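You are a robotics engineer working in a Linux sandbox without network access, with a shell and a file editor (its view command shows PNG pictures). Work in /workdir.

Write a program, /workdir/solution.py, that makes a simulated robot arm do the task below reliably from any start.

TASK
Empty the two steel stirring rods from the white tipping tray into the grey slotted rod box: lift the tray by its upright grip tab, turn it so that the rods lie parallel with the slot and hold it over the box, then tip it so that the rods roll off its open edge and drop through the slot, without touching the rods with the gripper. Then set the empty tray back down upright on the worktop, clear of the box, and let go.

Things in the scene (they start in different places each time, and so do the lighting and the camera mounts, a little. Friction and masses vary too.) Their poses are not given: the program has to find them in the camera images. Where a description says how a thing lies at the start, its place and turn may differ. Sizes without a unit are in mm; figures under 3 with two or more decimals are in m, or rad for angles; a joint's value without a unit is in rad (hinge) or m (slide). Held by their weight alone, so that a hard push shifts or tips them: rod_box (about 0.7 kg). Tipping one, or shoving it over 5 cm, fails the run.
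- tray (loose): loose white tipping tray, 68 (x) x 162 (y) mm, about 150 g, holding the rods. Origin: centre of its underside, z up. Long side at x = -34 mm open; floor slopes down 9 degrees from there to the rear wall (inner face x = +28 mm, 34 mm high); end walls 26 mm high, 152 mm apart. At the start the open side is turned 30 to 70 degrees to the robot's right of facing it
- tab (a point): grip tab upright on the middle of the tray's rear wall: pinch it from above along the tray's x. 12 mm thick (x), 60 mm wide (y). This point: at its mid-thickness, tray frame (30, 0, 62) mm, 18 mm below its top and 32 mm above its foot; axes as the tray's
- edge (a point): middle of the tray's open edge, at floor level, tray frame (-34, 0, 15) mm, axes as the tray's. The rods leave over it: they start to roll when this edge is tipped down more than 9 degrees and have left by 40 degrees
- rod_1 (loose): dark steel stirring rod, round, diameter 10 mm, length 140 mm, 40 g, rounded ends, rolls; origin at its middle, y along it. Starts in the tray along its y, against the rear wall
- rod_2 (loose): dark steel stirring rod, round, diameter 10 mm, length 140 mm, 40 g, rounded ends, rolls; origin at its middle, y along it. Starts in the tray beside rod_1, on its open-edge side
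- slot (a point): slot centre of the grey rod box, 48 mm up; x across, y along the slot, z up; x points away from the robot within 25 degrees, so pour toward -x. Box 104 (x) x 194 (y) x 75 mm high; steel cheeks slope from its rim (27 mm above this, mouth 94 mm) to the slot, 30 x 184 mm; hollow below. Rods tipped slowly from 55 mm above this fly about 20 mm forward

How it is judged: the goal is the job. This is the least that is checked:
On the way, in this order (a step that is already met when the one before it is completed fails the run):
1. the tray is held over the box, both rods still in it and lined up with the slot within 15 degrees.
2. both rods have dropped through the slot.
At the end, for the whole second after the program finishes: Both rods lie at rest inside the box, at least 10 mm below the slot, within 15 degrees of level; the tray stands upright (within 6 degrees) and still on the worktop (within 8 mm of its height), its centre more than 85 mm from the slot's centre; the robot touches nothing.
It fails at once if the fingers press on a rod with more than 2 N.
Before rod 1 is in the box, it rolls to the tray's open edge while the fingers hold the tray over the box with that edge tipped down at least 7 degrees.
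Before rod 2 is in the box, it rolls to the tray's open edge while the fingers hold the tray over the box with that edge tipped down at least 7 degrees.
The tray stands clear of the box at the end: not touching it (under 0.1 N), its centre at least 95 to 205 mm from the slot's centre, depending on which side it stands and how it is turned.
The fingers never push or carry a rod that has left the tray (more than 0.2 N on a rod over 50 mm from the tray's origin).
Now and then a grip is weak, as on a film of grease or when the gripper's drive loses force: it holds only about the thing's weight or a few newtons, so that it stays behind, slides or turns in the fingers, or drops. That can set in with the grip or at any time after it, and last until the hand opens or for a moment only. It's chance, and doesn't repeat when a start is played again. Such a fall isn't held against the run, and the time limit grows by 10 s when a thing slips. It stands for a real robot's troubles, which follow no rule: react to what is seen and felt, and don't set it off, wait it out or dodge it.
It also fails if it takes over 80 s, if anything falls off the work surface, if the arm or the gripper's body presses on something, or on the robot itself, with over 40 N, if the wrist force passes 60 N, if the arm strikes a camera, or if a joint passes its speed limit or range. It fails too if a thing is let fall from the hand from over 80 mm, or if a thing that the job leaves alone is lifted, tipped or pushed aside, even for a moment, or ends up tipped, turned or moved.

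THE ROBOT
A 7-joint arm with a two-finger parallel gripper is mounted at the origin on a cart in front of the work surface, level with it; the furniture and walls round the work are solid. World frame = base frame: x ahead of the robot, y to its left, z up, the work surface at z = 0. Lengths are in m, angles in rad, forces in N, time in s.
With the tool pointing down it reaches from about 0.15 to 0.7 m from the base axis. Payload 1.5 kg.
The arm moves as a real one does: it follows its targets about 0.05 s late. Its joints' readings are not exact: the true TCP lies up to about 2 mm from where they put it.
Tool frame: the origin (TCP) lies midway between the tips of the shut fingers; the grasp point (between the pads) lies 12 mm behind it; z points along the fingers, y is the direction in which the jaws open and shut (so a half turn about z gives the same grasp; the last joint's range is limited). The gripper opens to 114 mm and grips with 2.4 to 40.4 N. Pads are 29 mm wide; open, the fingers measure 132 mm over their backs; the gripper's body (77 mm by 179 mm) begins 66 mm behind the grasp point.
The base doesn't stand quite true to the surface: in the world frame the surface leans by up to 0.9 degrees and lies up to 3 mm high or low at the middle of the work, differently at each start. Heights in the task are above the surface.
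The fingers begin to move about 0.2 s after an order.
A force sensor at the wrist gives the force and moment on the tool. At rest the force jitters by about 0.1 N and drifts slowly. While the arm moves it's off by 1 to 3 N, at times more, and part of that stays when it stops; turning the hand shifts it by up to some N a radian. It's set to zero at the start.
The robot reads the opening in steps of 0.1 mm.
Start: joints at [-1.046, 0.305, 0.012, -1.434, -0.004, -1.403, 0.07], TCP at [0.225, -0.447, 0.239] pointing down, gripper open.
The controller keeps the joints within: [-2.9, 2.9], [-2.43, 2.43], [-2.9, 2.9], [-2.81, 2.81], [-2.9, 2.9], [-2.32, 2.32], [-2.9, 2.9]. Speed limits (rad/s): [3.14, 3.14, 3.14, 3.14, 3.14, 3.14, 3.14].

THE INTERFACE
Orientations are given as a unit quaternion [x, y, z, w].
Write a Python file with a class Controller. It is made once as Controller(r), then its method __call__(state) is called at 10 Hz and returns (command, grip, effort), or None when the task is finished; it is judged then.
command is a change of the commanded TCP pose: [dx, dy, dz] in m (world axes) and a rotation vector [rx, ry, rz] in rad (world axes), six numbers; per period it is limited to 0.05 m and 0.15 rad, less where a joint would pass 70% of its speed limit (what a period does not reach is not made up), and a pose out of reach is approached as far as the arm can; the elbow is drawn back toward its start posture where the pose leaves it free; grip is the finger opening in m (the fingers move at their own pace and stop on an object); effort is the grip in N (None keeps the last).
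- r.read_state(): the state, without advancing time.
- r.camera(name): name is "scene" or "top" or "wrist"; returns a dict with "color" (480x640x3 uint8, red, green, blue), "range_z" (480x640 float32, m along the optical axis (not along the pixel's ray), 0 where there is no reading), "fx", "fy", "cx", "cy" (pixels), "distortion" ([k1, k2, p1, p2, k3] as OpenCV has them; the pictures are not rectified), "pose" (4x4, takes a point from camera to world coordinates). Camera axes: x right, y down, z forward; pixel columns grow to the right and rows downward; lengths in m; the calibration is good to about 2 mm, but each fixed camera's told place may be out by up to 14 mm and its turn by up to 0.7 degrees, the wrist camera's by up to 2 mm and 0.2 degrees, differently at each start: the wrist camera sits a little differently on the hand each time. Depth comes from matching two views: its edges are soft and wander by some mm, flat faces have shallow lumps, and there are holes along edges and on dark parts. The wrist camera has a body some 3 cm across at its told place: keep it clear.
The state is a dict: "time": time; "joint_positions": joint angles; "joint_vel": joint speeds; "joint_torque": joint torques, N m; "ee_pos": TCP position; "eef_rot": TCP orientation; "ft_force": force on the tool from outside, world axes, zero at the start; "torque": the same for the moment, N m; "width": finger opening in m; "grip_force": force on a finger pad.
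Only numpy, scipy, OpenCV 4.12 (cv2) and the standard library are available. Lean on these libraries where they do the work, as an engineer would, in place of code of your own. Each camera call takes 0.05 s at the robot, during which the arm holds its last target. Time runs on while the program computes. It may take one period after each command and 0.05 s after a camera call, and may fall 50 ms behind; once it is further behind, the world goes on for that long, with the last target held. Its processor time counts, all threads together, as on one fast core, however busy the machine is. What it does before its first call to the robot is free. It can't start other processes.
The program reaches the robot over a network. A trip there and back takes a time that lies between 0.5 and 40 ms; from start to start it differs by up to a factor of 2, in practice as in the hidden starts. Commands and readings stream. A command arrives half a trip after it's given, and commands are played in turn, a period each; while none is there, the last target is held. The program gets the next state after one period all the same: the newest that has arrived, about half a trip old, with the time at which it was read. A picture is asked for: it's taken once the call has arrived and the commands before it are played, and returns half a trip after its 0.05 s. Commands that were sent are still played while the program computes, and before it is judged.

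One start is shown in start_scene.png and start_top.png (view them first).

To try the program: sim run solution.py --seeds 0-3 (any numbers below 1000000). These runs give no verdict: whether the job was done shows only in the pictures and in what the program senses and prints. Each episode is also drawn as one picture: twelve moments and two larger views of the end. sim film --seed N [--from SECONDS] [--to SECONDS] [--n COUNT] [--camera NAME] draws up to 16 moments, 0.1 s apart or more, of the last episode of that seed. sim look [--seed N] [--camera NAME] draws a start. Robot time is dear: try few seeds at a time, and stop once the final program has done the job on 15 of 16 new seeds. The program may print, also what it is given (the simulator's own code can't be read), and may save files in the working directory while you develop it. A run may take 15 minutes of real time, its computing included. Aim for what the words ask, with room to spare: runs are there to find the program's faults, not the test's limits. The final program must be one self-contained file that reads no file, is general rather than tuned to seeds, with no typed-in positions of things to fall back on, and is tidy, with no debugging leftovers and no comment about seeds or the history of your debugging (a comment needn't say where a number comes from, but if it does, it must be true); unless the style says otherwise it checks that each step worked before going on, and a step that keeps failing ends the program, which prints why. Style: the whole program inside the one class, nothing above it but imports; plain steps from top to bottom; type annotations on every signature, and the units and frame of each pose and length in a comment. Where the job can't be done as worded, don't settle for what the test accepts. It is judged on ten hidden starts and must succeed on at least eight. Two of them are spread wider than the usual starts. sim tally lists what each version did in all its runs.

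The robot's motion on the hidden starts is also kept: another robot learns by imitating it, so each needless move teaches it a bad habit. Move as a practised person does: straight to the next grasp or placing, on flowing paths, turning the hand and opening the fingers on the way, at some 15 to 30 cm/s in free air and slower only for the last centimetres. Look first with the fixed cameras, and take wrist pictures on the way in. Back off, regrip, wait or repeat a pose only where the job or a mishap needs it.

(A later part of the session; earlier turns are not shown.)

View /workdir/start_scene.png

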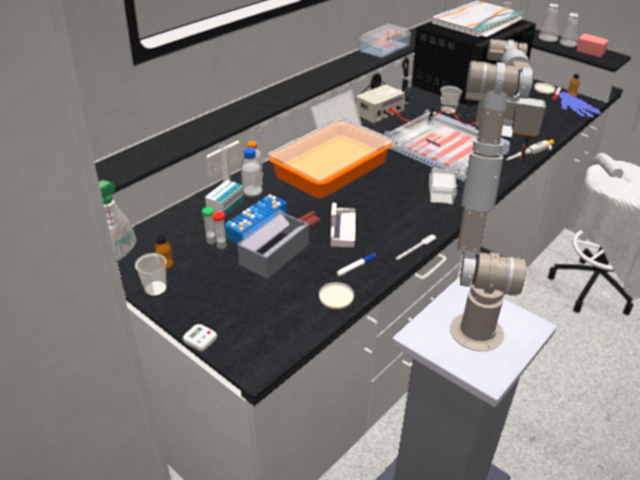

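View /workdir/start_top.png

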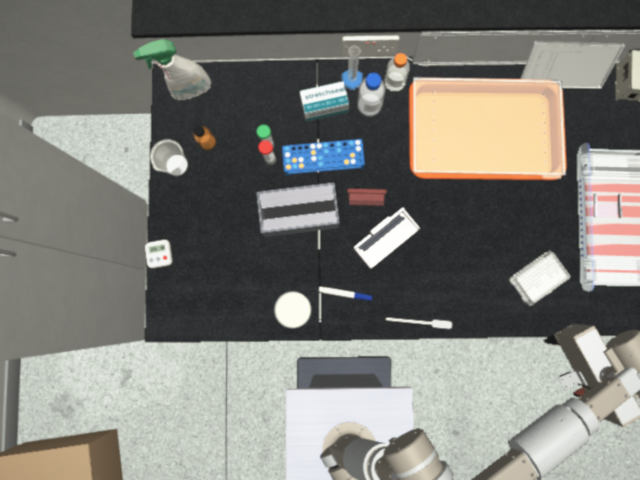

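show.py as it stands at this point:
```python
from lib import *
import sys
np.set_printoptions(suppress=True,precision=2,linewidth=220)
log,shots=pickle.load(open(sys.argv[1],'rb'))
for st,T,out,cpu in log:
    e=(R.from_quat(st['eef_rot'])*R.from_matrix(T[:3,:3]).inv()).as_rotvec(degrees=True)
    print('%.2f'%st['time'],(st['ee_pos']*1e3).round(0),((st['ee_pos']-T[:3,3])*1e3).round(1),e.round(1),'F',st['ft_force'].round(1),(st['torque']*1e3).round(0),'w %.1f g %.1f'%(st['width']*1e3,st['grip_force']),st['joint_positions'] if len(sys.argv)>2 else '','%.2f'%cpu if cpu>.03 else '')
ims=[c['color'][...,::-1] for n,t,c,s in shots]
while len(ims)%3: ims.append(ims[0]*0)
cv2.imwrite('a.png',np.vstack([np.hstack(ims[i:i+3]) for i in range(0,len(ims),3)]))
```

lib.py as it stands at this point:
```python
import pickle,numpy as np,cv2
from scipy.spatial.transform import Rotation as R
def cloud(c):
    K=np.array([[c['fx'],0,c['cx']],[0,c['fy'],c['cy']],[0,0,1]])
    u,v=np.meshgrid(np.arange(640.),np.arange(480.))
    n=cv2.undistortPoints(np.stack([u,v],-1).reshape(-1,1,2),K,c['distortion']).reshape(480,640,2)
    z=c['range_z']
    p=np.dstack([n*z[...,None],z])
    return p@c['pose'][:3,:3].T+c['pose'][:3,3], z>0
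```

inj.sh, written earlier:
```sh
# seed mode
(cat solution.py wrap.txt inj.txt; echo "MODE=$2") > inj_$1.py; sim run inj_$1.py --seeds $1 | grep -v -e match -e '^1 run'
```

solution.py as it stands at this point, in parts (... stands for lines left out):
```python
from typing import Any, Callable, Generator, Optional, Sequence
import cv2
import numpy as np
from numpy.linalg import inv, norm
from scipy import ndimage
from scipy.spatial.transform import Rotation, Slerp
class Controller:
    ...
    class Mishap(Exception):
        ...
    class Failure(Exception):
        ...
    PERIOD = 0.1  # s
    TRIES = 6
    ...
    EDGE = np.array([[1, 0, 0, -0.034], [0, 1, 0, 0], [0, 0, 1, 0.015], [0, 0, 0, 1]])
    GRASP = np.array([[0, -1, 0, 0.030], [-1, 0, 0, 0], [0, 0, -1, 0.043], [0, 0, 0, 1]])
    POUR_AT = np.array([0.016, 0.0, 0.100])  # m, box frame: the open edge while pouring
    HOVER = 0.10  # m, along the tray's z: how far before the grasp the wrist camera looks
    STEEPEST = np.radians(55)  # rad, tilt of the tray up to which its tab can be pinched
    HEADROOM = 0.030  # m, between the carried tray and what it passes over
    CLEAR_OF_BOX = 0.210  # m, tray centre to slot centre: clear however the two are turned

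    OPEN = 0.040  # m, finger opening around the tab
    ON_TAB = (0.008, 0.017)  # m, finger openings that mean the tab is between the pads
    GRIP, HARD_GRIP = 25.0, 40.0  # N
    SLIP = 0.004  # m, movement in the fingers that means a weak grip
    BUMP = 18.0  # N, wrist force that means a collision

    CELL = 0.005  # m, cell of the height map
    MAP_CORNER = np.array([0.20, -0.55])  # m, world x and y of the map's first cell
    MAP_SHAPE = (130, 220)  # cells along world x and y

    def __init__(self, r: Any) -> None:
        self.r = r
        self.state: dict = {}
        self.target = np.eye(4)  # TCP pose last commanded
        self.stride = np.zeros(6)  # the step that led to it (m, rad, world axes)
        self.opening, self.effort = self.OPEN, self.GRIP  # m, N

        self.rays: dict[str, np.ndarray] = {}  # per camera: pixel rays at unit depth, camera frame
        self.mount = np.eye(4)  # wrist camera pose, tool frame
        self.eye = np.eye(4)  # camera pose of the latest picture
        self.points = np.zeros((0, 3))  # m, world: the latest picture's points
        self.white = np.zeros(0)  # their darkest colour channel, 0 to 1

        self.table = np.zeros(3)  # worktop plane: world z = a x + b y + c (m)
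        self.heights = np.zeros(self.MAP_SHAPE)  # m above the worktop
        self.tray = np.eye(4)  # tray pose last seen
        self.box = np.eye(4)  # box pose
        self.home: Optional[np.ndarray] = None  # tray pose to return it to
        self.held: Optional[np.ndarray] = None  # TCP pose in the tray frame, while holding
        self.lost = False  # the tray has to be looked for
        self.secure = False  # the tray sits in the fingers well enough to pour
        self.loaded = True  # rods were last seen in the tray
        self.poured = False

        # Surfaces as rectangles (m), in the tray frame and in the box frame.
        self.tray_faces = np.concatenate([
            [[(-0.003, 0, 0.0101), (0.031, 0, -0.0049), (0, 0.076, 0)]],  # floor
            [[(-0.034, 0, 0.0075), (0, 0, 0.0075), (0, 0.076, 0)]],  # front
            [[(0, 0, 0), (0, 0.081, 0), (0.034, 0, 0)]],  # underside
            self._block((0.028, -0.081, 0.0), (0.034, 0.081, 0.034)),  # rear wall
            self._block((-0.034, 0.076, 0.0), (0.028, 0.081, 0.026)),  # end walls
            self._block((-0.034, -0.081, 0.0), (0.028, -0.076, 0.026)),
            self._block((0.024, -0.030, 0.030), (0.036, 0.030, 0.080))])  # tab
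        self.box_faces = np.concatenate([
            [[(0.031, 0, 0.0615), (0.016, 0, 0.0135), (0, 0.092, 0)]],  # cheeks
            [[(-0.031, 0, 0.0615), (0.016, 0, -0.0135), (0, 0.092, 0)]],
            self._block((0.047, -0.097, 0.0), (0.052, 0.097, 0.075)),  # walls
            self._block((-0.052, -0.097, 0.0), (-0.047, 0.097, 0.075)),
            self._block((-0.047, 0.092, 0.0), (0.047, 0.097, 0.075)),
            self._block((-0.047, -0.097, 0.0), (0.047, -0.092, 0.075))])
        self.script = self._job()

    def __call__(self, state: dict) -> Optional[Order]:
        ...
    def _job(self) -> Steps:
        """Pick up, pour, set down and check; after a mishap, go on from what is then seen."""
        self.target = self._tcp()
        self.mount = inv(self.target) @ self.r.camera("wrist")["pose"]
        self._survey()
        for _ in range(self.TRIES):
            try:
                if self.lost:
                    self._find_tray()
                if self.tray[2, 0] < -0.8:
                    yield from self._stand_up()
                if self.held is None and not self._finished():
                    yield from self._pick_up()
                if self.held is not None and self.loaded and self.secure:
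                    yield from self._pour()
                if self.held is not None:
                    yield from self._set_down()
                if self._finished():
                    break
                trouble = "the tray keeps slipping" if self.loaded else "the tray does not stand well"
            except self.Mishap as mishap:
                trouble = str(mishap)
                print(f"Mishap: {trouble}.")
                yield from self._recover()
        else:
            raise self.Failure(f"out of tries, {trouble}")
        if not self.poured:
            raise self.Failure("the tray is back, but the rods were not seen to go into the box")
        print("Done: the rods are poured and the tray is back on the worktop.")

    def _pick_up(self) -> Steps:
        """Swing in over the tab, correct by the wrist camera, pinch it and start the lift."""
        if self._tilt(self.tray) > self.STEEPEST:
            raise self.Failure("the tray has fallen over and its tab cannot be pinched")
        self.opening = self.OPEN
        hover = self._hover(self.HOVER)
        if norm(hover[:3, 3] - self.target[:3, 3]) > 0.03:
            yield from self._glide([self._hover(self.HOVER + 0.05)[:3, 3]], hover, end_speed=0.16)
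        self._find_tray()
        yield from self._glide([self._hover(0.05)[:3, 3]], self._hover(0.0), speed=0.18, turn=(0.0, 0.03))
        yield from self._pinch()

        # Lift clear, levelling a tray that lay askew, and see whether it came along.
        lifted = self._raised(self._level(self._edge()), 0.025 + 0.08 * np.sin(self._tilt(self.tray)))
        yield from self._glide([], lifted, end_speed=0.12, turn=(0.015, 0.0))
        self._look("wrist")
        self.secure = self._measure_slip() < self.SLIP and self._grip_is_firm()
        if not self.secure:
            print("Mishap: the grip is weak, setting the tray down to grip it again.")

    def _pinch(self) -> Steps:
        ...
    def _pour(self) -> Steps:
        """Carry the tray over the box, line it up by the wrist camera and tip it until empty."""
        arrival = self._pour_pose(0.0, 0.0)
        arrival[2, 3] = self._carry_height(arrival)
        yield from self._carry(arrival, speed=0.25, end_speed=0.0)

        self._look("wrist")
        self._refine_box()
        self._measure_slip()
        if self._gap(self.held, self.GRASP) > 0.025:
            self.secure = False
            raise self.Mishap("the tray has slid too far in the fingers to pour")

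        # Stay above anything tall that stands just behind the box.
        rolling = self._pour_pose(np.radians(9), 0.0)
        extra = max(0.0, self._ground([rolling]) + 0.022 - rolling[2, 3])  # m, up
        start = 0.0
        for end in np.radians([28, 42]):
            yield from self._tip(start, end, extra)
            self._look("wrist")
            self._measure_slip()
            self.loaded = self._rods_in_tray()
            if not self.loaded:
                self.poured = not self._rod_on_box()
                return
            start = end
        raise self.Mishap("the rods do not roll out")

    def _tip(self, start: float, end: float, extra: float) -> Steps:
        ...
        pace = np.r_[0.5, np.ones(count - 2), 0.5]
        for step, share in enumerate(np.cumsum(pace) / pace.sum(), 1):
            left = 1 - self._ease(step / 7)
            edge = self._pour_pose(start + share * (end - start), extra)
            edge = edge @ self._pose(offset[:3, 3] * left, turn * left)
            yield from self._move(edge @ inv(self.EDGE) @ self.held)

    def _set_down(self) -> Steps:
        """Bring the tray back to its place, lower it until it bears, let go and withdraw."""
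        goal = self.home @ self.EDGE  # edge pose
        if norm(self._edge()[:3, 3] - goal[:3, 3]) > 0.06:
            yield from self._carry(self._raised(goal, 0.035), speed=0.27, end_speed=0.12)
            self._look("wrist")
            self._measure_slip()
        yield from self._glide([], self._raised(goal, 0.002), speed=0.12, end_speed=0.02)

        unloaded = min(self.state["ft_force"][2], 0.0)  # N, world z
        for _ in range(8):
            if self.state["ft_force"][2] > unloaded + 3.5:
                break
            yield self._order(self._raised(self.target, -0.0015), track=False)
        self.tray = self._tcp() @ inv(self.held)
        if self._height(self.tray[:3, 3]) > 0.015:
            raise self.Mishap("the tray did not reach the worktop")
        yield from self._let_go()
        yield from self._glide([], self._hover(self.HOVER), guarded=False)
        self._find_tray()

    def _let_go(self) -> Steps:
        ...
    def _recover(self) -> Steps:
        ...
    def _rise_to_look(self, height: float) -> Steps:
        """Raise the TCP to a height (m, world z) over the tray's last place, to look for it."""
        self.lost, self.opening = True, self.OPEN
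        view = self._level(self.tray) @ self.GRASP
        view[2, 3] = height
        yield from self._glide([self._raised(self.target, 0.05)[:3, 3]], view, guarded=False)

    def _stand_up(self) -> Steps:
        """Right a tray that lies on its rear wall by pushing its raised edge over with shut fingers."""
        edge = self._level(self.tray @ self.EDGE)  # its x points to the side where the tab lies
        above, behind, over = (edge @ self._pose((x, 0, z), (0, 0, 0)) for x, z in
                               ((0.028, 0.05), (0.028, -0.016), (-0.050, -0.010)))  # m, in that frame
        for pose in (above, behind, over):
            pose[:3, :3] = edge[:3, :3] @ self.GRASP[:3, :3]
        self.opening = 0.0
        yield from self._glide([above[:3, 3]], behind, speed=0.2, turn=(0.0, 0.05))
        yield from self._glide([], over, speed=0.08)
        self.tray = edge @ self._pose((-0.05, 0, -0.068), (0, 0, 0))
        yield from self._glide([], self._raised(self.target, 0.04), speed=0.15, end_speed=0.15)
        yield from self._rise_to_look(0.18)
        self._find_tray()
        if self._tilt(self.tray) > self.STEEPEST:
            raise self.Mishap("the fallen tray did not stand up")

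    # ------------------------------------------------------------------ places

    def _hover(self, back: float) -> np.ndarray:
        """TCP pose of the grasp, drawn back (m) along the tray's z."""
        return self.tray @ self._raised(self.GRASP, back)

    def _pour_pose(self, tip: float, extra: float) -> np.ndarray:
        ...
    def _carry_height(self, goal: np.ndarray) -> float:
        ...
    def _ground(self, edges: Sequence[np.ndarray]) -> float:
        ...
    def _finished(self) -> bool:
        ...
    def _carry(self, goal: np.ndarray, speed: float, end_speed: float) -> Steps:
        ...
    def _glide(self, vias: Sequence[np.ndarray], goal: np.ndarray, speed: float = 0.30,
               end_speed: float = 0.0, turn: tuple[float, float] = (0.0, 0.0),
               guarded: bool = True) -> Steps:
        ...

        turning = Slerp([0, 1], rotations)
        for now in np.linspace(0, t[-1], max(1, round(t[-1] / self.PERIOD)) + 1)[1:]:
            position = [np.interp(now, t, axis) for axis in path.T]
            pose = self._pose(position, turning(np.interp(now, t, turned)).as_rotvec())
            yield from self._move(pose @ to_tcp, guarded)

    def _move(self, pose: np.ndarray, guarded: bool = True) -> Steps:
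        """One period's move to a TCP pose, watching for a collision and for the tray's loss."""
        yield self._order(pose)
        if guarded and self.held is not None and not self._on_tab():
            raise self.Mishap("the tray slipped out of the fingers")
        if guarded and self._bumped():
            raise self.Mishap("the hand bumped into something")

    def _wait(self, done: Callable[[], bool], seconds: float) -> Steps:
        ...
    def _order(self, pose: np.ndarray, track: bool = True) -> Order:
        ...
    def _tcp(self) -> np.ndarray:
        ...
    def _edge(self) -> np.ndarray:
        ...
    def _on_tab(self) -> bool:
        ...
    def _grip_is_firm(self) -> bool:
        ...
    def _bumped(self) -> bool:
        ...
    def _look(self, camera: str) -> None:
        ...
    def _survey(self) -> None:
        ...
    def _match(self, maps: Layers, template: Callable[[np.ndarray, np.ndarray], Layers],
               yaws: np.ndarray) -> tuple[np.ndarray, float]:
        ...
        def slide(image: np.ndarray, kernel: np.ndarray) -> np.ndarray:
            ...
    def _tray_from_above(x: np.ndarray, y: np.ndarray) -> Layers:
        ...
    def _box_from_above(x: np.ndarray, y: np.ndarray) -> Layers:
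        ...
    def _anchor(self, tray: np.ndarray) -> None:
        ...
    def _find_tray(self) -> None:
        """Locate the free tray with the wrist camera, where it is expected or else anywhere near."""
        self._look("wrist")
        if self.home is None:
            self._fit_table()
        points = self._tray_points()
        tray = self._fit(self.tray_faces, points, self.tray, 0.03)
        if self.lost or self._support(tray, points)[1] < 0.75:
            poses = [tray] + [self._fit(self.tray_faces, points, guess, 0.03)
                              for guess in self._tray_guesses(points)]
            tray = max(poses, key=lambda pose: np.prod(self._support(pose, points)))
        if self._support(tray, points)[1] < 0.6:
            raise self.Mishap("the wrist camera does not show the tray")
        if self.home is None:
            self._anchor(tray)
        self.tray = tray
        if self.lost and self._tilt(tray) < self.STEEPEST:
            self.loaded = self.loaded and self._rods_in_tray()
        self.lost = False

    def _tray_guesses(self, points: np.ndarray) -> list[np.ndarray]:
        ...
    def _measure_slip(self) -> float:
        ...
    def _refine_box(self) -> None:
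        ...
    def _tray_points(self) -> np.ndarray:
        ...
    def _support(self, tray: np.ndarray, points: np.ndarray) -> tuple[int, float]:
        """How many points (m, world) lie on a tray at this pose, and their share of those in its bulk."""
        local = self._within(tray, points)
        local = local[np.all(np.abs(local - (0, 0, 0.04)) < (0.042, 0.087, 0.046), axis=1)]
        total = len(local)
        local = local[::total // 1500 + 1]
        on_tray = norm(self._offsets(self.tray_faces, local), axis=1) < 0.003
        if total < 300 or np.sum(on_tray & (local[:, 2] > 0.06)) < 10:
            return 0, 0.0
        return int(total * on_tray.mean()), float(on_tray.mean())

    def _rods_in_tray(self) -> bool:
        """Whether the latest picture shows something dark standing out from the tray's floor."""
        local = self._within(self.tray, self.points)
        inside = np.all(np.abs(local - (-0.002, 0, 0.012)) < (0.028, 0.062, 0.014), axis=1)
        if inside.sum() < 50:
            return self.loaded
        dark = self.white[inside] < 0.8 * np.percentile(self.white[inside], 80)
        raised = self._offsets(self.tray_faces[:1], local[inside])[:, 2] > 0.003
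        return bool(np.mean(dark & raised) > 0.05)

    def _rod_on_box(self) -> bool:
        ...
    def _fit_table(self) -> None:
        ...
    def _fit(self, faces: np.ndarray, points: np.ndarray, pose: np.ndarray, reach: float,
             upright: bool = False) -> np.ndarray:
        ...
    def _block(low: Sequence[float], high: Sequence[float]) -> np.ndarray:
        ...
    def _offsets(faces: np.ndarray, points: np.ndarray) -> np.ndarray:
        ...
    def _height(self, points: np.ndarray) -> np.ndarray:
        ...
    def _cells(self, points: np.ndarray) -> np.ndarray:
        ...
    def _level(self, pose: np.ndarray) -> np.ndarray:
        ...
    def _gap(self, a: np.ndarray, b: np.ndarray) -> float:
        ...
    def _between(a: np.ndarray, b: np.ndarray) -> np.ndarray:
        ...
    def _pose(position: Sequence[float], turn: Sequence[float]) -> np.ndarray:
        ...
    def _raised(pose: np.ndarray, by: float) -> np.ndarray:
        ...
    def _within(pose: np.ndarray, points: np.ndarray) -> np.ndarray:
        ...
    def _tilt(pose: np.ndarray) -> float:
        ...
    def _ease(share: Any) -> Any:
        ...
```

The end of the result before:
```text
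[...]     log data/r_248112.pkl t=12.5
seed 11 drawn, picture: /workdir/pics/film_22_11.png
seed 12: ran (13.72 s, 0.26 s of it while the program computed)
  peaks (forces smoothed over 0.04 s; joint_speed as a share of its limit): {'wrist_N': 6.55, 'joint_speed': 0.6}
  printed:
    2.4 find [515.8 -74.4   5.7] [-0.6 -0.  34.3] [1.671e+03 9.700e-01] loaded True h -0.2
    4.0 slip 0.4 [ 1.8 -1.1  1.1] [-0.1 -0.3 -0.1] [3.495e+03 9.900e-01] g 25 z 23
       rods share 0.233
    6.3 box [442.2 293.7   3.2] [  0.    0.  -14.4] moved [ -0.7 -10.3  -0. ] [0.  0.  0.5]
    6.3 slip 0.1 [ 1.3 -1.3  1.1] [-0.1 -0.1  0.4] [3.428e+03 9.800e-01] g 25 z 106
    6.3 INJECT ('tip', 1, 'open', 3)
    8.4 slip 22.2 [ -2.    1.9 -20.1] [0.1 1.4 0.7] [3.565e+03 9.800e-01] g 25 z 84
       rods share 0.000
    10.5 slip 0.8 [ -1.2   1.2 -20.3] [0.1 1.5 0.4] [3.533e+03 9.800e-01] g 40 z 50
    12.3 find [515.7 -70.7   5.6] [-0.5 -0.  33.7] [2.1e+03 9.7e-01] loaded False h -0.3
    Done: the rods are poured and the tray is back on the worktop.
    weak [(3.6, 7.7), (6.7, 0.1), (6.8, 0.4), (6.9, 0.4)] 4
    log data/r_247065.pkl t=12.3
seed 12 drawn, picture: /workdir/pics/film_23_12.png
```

```bash
cd /workdir; python3 - <<'E'
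s=open('solution.py').read()
def rep(a,b):
    global s
    assert s.count(a)==1,a
    s=s.replace(a,b)
a=s.index("    def _stand_up"); b=s.index("        yield from self._rise_to_look(0.18)")
s=s[:a]+'''    def _stand_up(self) -> Steps:
        """Right a tray on its rear wall: press on its raised edge and draw it over, like a book."""
        edge = self.tray @ self.EDGE
        pivot = self.tray @ self._pose((0.034, 0, 0), (0, 0, 0))  # the corner it turns on
        touch = self._level(edge) @ self.GRASP
        touch[:3, 3] = edge[:3, 3]
        self.opening = 0.0
        yield from self._glide([self._raised(touch, 0.05)[:3, 3]], self._raised(touch, 0.004),
                               speed=0.2, end_speed=0.02, turn=(0.0, 0.05))
        yield from self._press_down()

        touch = self.target
        for angle in np.radians(np.arange(3, 64, 3)):
            turned = pivot @ self._pose((0, 0, 0), (0, -angle, 0)) @ inv(pivot) @ edge
            pose = touch.copy()
            pose[:3, 3] += (turned - edge)[:3, 3]
            yield from self._move(pose, track=False)
        self.tray = self._level(pivot) @ self._pose((-0.034, 0, 0), (0, 0, 0))
'''+s[b:]
rep('''
        unloaded = min(self.state["ft_force"][2], 0.0)  # N, world z
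        for _ in range(8):
            if self.state["ft_force"][2] > unloaded + 3.5:
                break
            yield self._order(self._raised(self.target, -0.0015), track=False)
''','''        yield from self._press_down()
''')
rep('''    def _move(self, pose: np.ndarray, guarded: bool = True) -> Steps:''','''    def _press_down(self) -> Steps:
        """Creep down, by 12 mm at most, until the wrist feels something bear."""
        free = min(self.state["ft_force"][2], 0.0)  # N, world z
        for _ in range(8):
            if self.state["ft_force"][2] > free + 3.5:
                return
            yield self._order(self._raised(self.target, -0.0015), track=False)

    def _move(self, pose: np.ndarray, guarded: bool = True, track: bool = True) -> Steps:''')
rep('''        yield self._order(pose)
''','''        yield self._order(pose, track)
''')
open('solution.py','w').write(s)
E
sed -i "s/l\[0\]\['grip_force'\]<20\]/0.05<l[0]['grip_force']<20]/" wrap.txt
rm data/r_*;  bash inj.sh 9 "('back',9,'open',3)"; python3 show.py data/r_245663.pkl | sed -n '112,160p'
```

```text
seed 9: ran (17.49 s, 0.72 s of it while the program computed)
  peaks (forces smoothed over 0.04 s; joint_speed as a share of its limit): {'wrist_N': 12.18, 'joint_speed': 0.69}
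  printed:
    2.2 find [ 477.2 -155.5    2.8] [ 0.6  0.9 77.3] [1.412e+03 8.300e-01] loaded True h -0.2
    4.0 slip 0.5 [ 0.4 -2.2  1.9] [-0.3 -0.  -0.3] [3.577e+03 9.800e-01] g 25 z 22
       rods share 0.230
    6.0 box [441.2 116.6   2.4] [ 0.  0. 13.] moved [ 1.6 -4.8  0.3] [ 0.   0.  -0.3]
    6.0 slip 0.1 [ 0.3 -2.4  1.9] [-0.3 -0.1 -0.2] [3.535e+03 9.800e-01] g 25 z 102
    8.1 slip 0.3 [-0.5 -2.3  2.1] [-0.3  0.2 -0.1] [4.283e+03 9.800e-01] g 25 z 105
       rods share 0.000
    8.9 INJECT ('back', 9, 'open', 3)
    Mishap: the tray slipped out of the fingers.
    11.0 find [524.3 -51.7  35.2] [ 9.3 86.  87.3] [1.045e+03 9.600e-01] loaded False h 33.2
    15.9 find [517.  -85.2   2.2] [ 0.7  0.8 78. ] [1.761e+03 9.800e-01] loaded False h -0.0
    Done: the rods are poured and the tray is back on the worktop.
    weak [(3.5, 11.0)] 1
    log data/r_245663.pkl t=15.9
seed 9 drawn, picture: /workdir/pics/film_24_9.png
12.07 [521. -45. 137.] [-3.9 -4.  33.1] [-0.  -0.3 -0.3] F [-0.3 -0.3 -0.6] [  5. -10.  10.] w 0.4 g 0.0  
12.17 [525. -43. 118.] [-2.2 -2.8 28.9] [-0.  -0.3  0.2] F [-0.7 -0.1 -1.6] [ 19. -27.  -8.] w 0.4 g 0.0  
12.27 [527. -40. 100.] [-0.2 -0.9 20.9] [ 0.  -0.2  0.2] F [ 0.2 -0.7 -0.2] [ 8. -4. -2.] w 0.4 g 0.0  
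12.37 [528. -39.  86.] [ 0.9  0.9 12.2] [ 0.1 -0.2  0.3] F [-0.   0.8 -0.1] [ 20. -26.   3.] w 0.4 g 0.0  
12.47 [528. -38.  77.] [0.5 1.4 4.8] [ 0.1 -0.1  0.2] F [-0.6  0.7 -0.3] [26.  1. 19.] w 0.4 g 0.0  
12.57 [527. -39.  73.] [-0.7  0.6  2.2] [-0.   0.1  0.1] F [-0.2  0.1 -0.2] [12.  1. -1.] w 0.4 g 0.0  
12.67 [526. -40.  72.] [-1.6 -0.6  1.9] [-0.1  0.3 -0. ] F [-0.2  0.1 -0.1] [13. 12. 16.] w 0.4 g 0.0  
12.77 [525. -41.  70.] [-1.8 -1.8  1.5] [-0.1  0.3 -0.1] F [-0.1 -0.8 -0.6] [-37. -16.   0.] w 0.4 g 0.0  
12.87 [525. -41.  68.] [-1.1  2.  -0.2] [-0.1  0.3 -0.1] F [-1.  -0.3  3.7] [-34. 135.   8.] w 0.4 g 1.6  
12.97 [525. -41.  68.] [-0.3  5.5 -0.6] [-0.1  0.3 -0.1] F [-1.5  0.2  6.8] [ 92. 263.   1.] w 0.4 g 2.9  
13.07 [525. -41.  68.] [ 0.4  9.1 -0.6] [-0.   0.3  0.1] F [-1.3  1.2  7.3] [111. 220.  18.] w 0.4 g 3.2  
13.17 [525. -44.  68.] [ 0.6 10.1 -0.4] [0.  0.3 0.1] F [-2.3  0.8 10. ] [287. 300.   2.] w 0.4 g 4.0  
13.27 [524. -48.  68.] [ 0.5  9.3 -0. ] [-0.   0.4  0.1] F [-2.2  0.5 11.8] [150. 426. -16.] w 0.4 g 5.0  
13.37 [523. -53.  68.] [0.2 7.9 0.3] [-0.1  0.4  0.1] F [-2.9 -0.2 11.9] [-13. 470.  -6.] w 0.4 g 5.2  
13.47 [522. -59.  68.] [-0.4  5.1  0.4] [-0.3  0.5 -0. ] F [-2.7  0.   8.7] [-92. 462.  -8.] w 0.4 g 3.8  
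13.57 [520. -66.  67.] [-1.1  1.6  0.2] [-0.4  0.4  0. ] F [-1.1 -0.7  3.3] [-146.  165.   19.] w 0.4 g 1.6  
13.67 [520. -68.  66.] [-0.8  2.7  0.6] [-0.4  0.4  0.2] F [-1.2 -0.8  4.8] [-164.  227.    2.] w 0.4 g 2.0  
13.77 [519. -70.  65.] [-0.5  4.   1.3] [-0.3  0.4  0.3] F [-1.3 -0.9  5.6] [-249.  294.   -5.] w 0.4 g 2.3  
13.87 [519. -74.  64.] [-0.5  3.9  1.6] [-0.3  0.3  0.2] F [-1.3 -0.9  4.6] [-232.  222.    0.] w 0.4 g 1.7  
13.97 [518. -77.  63.] [-0.6  3.6  1.8] [-0.2  0.3  0.2] F [-0.9 -1.5  4.4] [-259.  238.   10.] w 0.4 g 1.6  
14.07 [517. -81.  61.] [-0.8  2.7  1.5] [-0.2  0.2 -0.1] F [-0.6 -1.3  0.6] [-145.    2.   -1.] w 0.4 g 0.0  
14.17 [516. -81.  58.] [-0.6  5.8  1. ] [ 0.1  0.3 -0.3] F [-0.7 -1.1  1.9] [-220.   61.    2.] w 0.4 g 1.2  
14.27 [516. -83.  56.] [-0.4  7.3  0.7] [ 0.3  0.3 -0.3] F [-0.7  0.   0.2] [-83.   6.  18.] w 0.4 g 0.5  
14.37 [515. -86.  54.] [-0.7  6.8  0.8] [ 0.3  0.3 -0.2] F [-0.   0.2 -0.2] [33. -2. -5.] w 0.4 g 0.0  
14.47 [514. -90.  52.] [-0.9  5.8  1.2] [ 0.2  0.4 -0.1] F [-0.3 -0.1 -0.6] [ -8. -23.  19.] w 0.4 g 0.0  
14.57 [514. -93.  50.] [-0.9  4.8  1.7] [ 0.1  0.3 -0.1] F [ 0.4  0.2 -0. ] [  4. -12.   3.] w 0.4 g 0.0  
14.67 [513. -96.  48.] [-1.   4.2  2.1] [ 0.   0.3 -0.1] F [-0.3 -0.1 -0.1] [ 4. -9.  7.] w 0.4 g 0.0  
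14.77 [513. -99.  45.] [-1.   3.7  2.5] [ 0.   0.3 -0.1] F [-0.1 -0.3  0. ] [ 16. -21.   6.] w 0.4 g 0.0  
14.87 [ 512. -102.   42.] [-1.1  3.3  2.7] [-0.   0.3 -0.1] F [ 0.1 -0.   0.5] [  9. -11.   5.] w 0.4 g 0.0  
14.97 [ 511. -104.   40.] [-1.7  0.8 -8.4] [-0.   0.3 -0.1] F [ 0.2  0.3 -0.1] [16. -3. -1.] w 0.4 g 0.0  
15.07 [ 511. -105.   39.] [ -2.8  -3.  -26. ] [-0.   0.4 -0.1] F [ 0.1  0.2 -1.1] [-43. -46.   7.] w 0.4 g 0.0  
15.17 [ 507. -105.   49.] [ -8.   -9.  -41.6] [ 0.1  1.1 -0.1] F [ 0.2 -0.8 -0.7] [-30.   8.  -4.] w 0.4 g 0.0  
15.27 [ 509. -102.   71.] [ -8.1 -17.  -47.6] [ 0.   0.9 -0.3] F [ 0.6 -0.2 -1.7] [-30. -13.  13.] w 6.6 g 0.0  
15.37 [513. -94.  99.] [ -6.  -20.  -42.4] [-0.1  0.5 -0.3] F [-0.2 -0.8 -1.1] [-28. -21.   7.] w 17.2 g 0.0  
15.47 [516. -83. 125.] [ -4.7 -17.3 -33.1] [-0.   0.4 -0.2] F [-1.2 -0.6 -1.5] [  6. -19.   0.] w 28.6 g 0.0  
15.57 [519. -71. 146.] [ -3.3 -12.8 -24.9] [-0.   0.3 -0.1] F [-1.   0.9  0.4] [ 17. -28.  -5.] w 37.9 g 0.0  
15.67 [521. -61. 160.] [ -2.   -6.8 -17.2] [0.1 0.2 0.1] F [-0.6  1.5  0.5] [100. -11.  -3.] w 39.8 g 0.0  
15.77 [522. -57. 171.] [-1.3 -3.3 -9.2] [-0.   0.2  0.1] F [-1.  -0.2  0.9] [ 30. -15.   9.] w 40.0 g 0.0  
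15.87 [523. -54. 177.] [-0.3 -0.4 -2.6] [-0.   0.1  0.1] F [-0.3 -0.   0.1] [ 32. -25.  -9.] w 40.0 g 0.0  0.18
```

```bash
cd /workdir; python3 - <<'E'
s=open('solution.py').read()
def rep(a,b):
    global s
    assert s.count(a)==1,a
    s=s.replace(a,b)
rep("""        self.secure = False  # the tray sits in the fingers well enough to pour
""","")
rep("self.loaded and self.secure:","self.loaded:")
rep("""                    yield from self._set_down()
""","""                    yield from self._set_down(self.home)
""")
rep("""                if self.tray[2, 0] < -0.8:
""","""                if self.tray[2, 0] < -0.8:  # its x points down: it lies on its rear wall
""")
rep("""        lifted = self._raised(self._level(self._edge()), 0.025 + 0.08 * np.sin(self._tilt(self.tray)))
""","""        place = self.tray
        lifted = self._raised(self._level(self._edge()), 0.025 + 0.08 * np.sin(self._tilt(place)))
""")
rep("""        self.secure = self._measure_slip() < self.SLIP and self._grip_is_firm()
        if not self.secure:
            print("Mishap: the grip is weak, setting the tray down to grip it again.")
""","""        if self._measure_slip() > self.SLIP or not self._grip_is_firm():
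            print("Mishap: the grip is weak, setting the tray down to grip it again.")
            yield from self._set_down(place)
""")
rep("""            self.secure = False
            raise self.Mishap("the tray has slid too far in the fingers to pour")
""","""            print("Mishap: the tray has slid too far to pour, taking it back to grip it again.")
            return
        both_rods = self._rod_share() > self.TWO_RODS
""")
rep("""            self.loaded = self._rods_in_tray()
            if not self.loaded:
                self.poured = not self._rod_on_box()
""","""            self.loaded = self._rod_share() > self.ONE_ROD
            if not self.loaded:
                self.poured = both_rods and not self._rod_on_box()
""")
rep("self.loaded and self._rods_in_tray()","self.loaded and self._rod_share() > self.ONE_ROD")
rep('''    def _rods_in_tray(self) -> bool:
        """Whether the latest picture shows something dark standing out from the tray's floor."""''','''    def _rod_share(self) -> float:
        """Share of the tray's floor in the latest picture that something dark and raised covers."""''')
rep("            return self.loaded\n","            raise self.Mishap(\"the tray's floor is hidden\")\n")
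rep("return bool(np.mean(dark & raised) > 0.05)","return float(np.mean(dark & raised))")
rep("""
    CELL = 0.005""","""
    ONE_ROD, TWO_RODS = 0.05, 0.16  # least shares of the tray's floor that they cover in a picture
    CELL = 0.005""")
rep('''    def _set_down(self) -> Steps:
        """Bring the tray back to its place, lower it until it bears, let go and withdraw."""
        goal = self.home @ self.EDGE  # edge pose
        if norm(self._edge()[:3, 3] - goal[:3, 3]) > 0.06:''','''    def _set_down(self, place: np.ndarray) -> Steps:
        """Bring the tray to the pose place, lower it until it bears, let go and withdraw."""
        goal = place @ self.EDGE  # edge pose
        if norm((self._edge() - goal)[:2, 3]) > 0.04:''')
rep('''        if self._height(self.tray[:3, 3]) > 0.015:
            raise self.Mishap("the tray did not reach the worktop")''','''        if self.tray[2, 3] - place[2, 3] > 0.015:
            raise self.Mishap("the tray did not come down to its place")''')
rep('''        total = len(local)
''','''        local = local[np.any(np.abs(local - (0.018, 0, 0.012)) > (0.011, 0.074, 0.008), axis=1)]  # not rods
        total = len(local)
''')
rep('"the tray is back, but the rods were not seen to go into the box"','"the empty tray is on the worktop, but not both rods were seen to go in"')
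rep("        self.poured = False\n","        self.poured = False  # both rods were seen to leave it over the slot\n")
open('solution.py','w').write(s)
w=open('wrap.txt').read()
w=w[:w.index("    def _rods_in_tray")]+'''    def _rod_share(s):
        o=super()._rod_share(); print('   rods %.3f'%o); return o
'''
open('wrap.txt','w').write(w)
w=open('inj.txt').read().replace("def _set_down(s):","def _set_down(s,p):").replace("super()._set_down()","super()._set_down(p)")
open('inj.txt','w').write(w)
E
cat > rest.txt <<'E'

class Controller(Controller):
    def _pour(s):
        yield from super()._pour()
        for k in range(10):
            s._look('wrist')
            for _ in range(3): yield s._order(s.target,False)
E
rm data/r_*; cat solution.py wrap.txt rest.txt > rest.py; sim run rest.py --seeds 13-15 | grep -v match; python3 - <<'E'
import sys;sys.path.insert(0,'/workdir')
from lib import *
import glob
rows=[]
for f in sorted(glob.glob('data/r_*')):
    log,shots=pickle.load(open(f,'rb'))
    row=[]
    for n,t,c,s in shots[5:16]:
        im=np.clip(c['color'][50:390,440:600,::-1]*2.,0,255).astype(np.uint8).copy();cv2.putText(im,'%.1f'%t,(2,14),0,.5,(0,0,255));row.append(im)
    rows.append(np.hstack(row))
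cv2.imwrite('a.png',np.vstack(rows))
E
```

View /workdir/a.png

```text
seed 13: ran (17.91 s, 0.32 s of it while the program computed)
  peaks (forces smoothed over 0.04 s; joint_speed as a share of its limit): {'wrist_N': 7.84, 'joint_speed': 0.64}
  printed:
    2.2 find [ 500.6 -170.8    0.7] [ 0.5 -0.1 35. ] [1.563e+03 9.900e-01] loaded True h -0.1
    4.0 slip 0.5 [-0.6 -1.3  1.3] [-0.1  0.1  0.6] [3.507e+03 9.900e-01] g 25 z 18
    6.5 box [404.1 250.7   3.8] [  0.    0.  -11.1] moved [ 3.5 -8.5  0.8] [0.  0.  0.2]
    6.5 slip 0.6 [-0.6 -1.9  1.3] [-0.1  0.3  0.5] [3.462e+03 9.900e-01] g 25 z 101
       rods 0.230
    8.6 slip 0.5 [-1.3 -1.5  1.3] [-0.   0.2  0.7] [3.536e+03 9.900e-01] g 25 z 106
       rods 0.000
    14.5 slip 0.5 [-0.9 -1.9  1.2] [-0.   0.2  0.5] [3.498e+03 9.900e-01] g 25 z 45
    16.4 find [ 500.5 -170.     0.7] [ 0.5  0.4 34.4] [1.603e+03 9.700e-01] loaded False h -0.2
    Done: the rods are poured and the tray is back on the worktop.
    weak [(3.5, 8.2)] 1
    log data/r_245830.pkl t=16.4
seed 14: ran (18.37 s, 0.26 s of it while the program computed)
  peaks (forces smoothed over 0.04 s; joint_speed as a share of its limit): {'wrist_N': 4.55, 'joint_speed': 0.39}
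  printed:
    2.0 find [ 434.3 -181.9    1.9] [-0.3 -0.1 41.5] [1.564e+03 9.900e-01] loaded True h -0.2
    3.6 slip 0.6 [ 0.8 -1.6  2.6] [-0.3 -0.2  0. ] [3.64e+03 9.90e-01] g 25 z 21
    6.7 box [602.8 317.2   1.5] [ 0.   0.  17.1] moved [ -1.8 -11.4   0.4] [0. 0. 0.]
    6.7 slip 0.4 [ 0.5 -1.9  2.4] [-0.3 -0.1  0. ] [3.58e+03 9.90e-01] g 25 z 104
       rods 0.228
    8.8 slip 0.7 [-0.9 -1.9  2.6] [-0.2  0.   1.3] [3.488e+03 9.800e-01] g 25 z 104
       rods 0.000
    15.2 slip 0.1 [-0.5 -1.7  2.7] [-0.2  0.1  0.9] [3.559e+03 9.800e-01] g 25 z 46
    16.9 find [ 432.8 -180.5    2. ] [-0.3 -0.  40.9] [1.618e+03 9.800e-01] loaded False h -0.1
    Done: the rods are poured and the tray is back on the worktop.
    weak [(3.2, 2.4)] 1
    log data/r_247630.pkl t=16.9
seed 15: ran (19.7 s, 0.28 s of it while the program computed)
  peaks (forces smoothed over 0.04 s; joint_speed as a share of its limit): {'wrist_N': 8.19, 'joint_speed': 0.32}
  printed:
    3.6 find [606.5 303.3   3.1] [ 0.4 -0.6 47.5] [1.62e+03 9.80e-01] loaded True h 0.0
    5.3 slip 0.2 [ 2.7 -2.4  2.4] [-0.1 -0.  -0. ] [3.514e+03 9.900e-01] g 25 z 20
    8.1 box [ 472.5 -241.1   -3.7] [  0.    0.  -21.9] moved [0.4 5.1 0.2] [ 0.   0.  -0.2]
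    8.1 slip 0.7 [ 2.1 -2.2  2.7] [ 0.1 -0.   1.1] [3.46e+03 9.90e-01] g 25 z 96
       rods 0.238
    10.2 slip 0.5 [ 1.7 -2.4  2.8] [-0.1  0.   0.3] [3.532e+03 9.900e-01] g 25 z 99
       rods 0.000
    16.4 slip 0.4 [ 1.6 -2.1  2.6] [0.1 0.1 0.6] [3.541e+03 9.900e-01] g 25 z 47
    18.3 find [602.9 309.4   3.3] [ 0.6 -0.4 48.7] [1.626e+03 9.700e-01] loaded False h 0.1
    Done: the rods are poured and the tray is back on the worktop.
    weak [(4.9, 0.2)] 1
    log data/r_248261.pkl t=18.3
seed 13 drawn, picture: /workdir/pics/film_27_13.png
seed 14 drawn, picture: /workdir/pics/film_27_14.png
seed 15 drawn, picture: /workdir/pics/film_27_15.png
3 run
```

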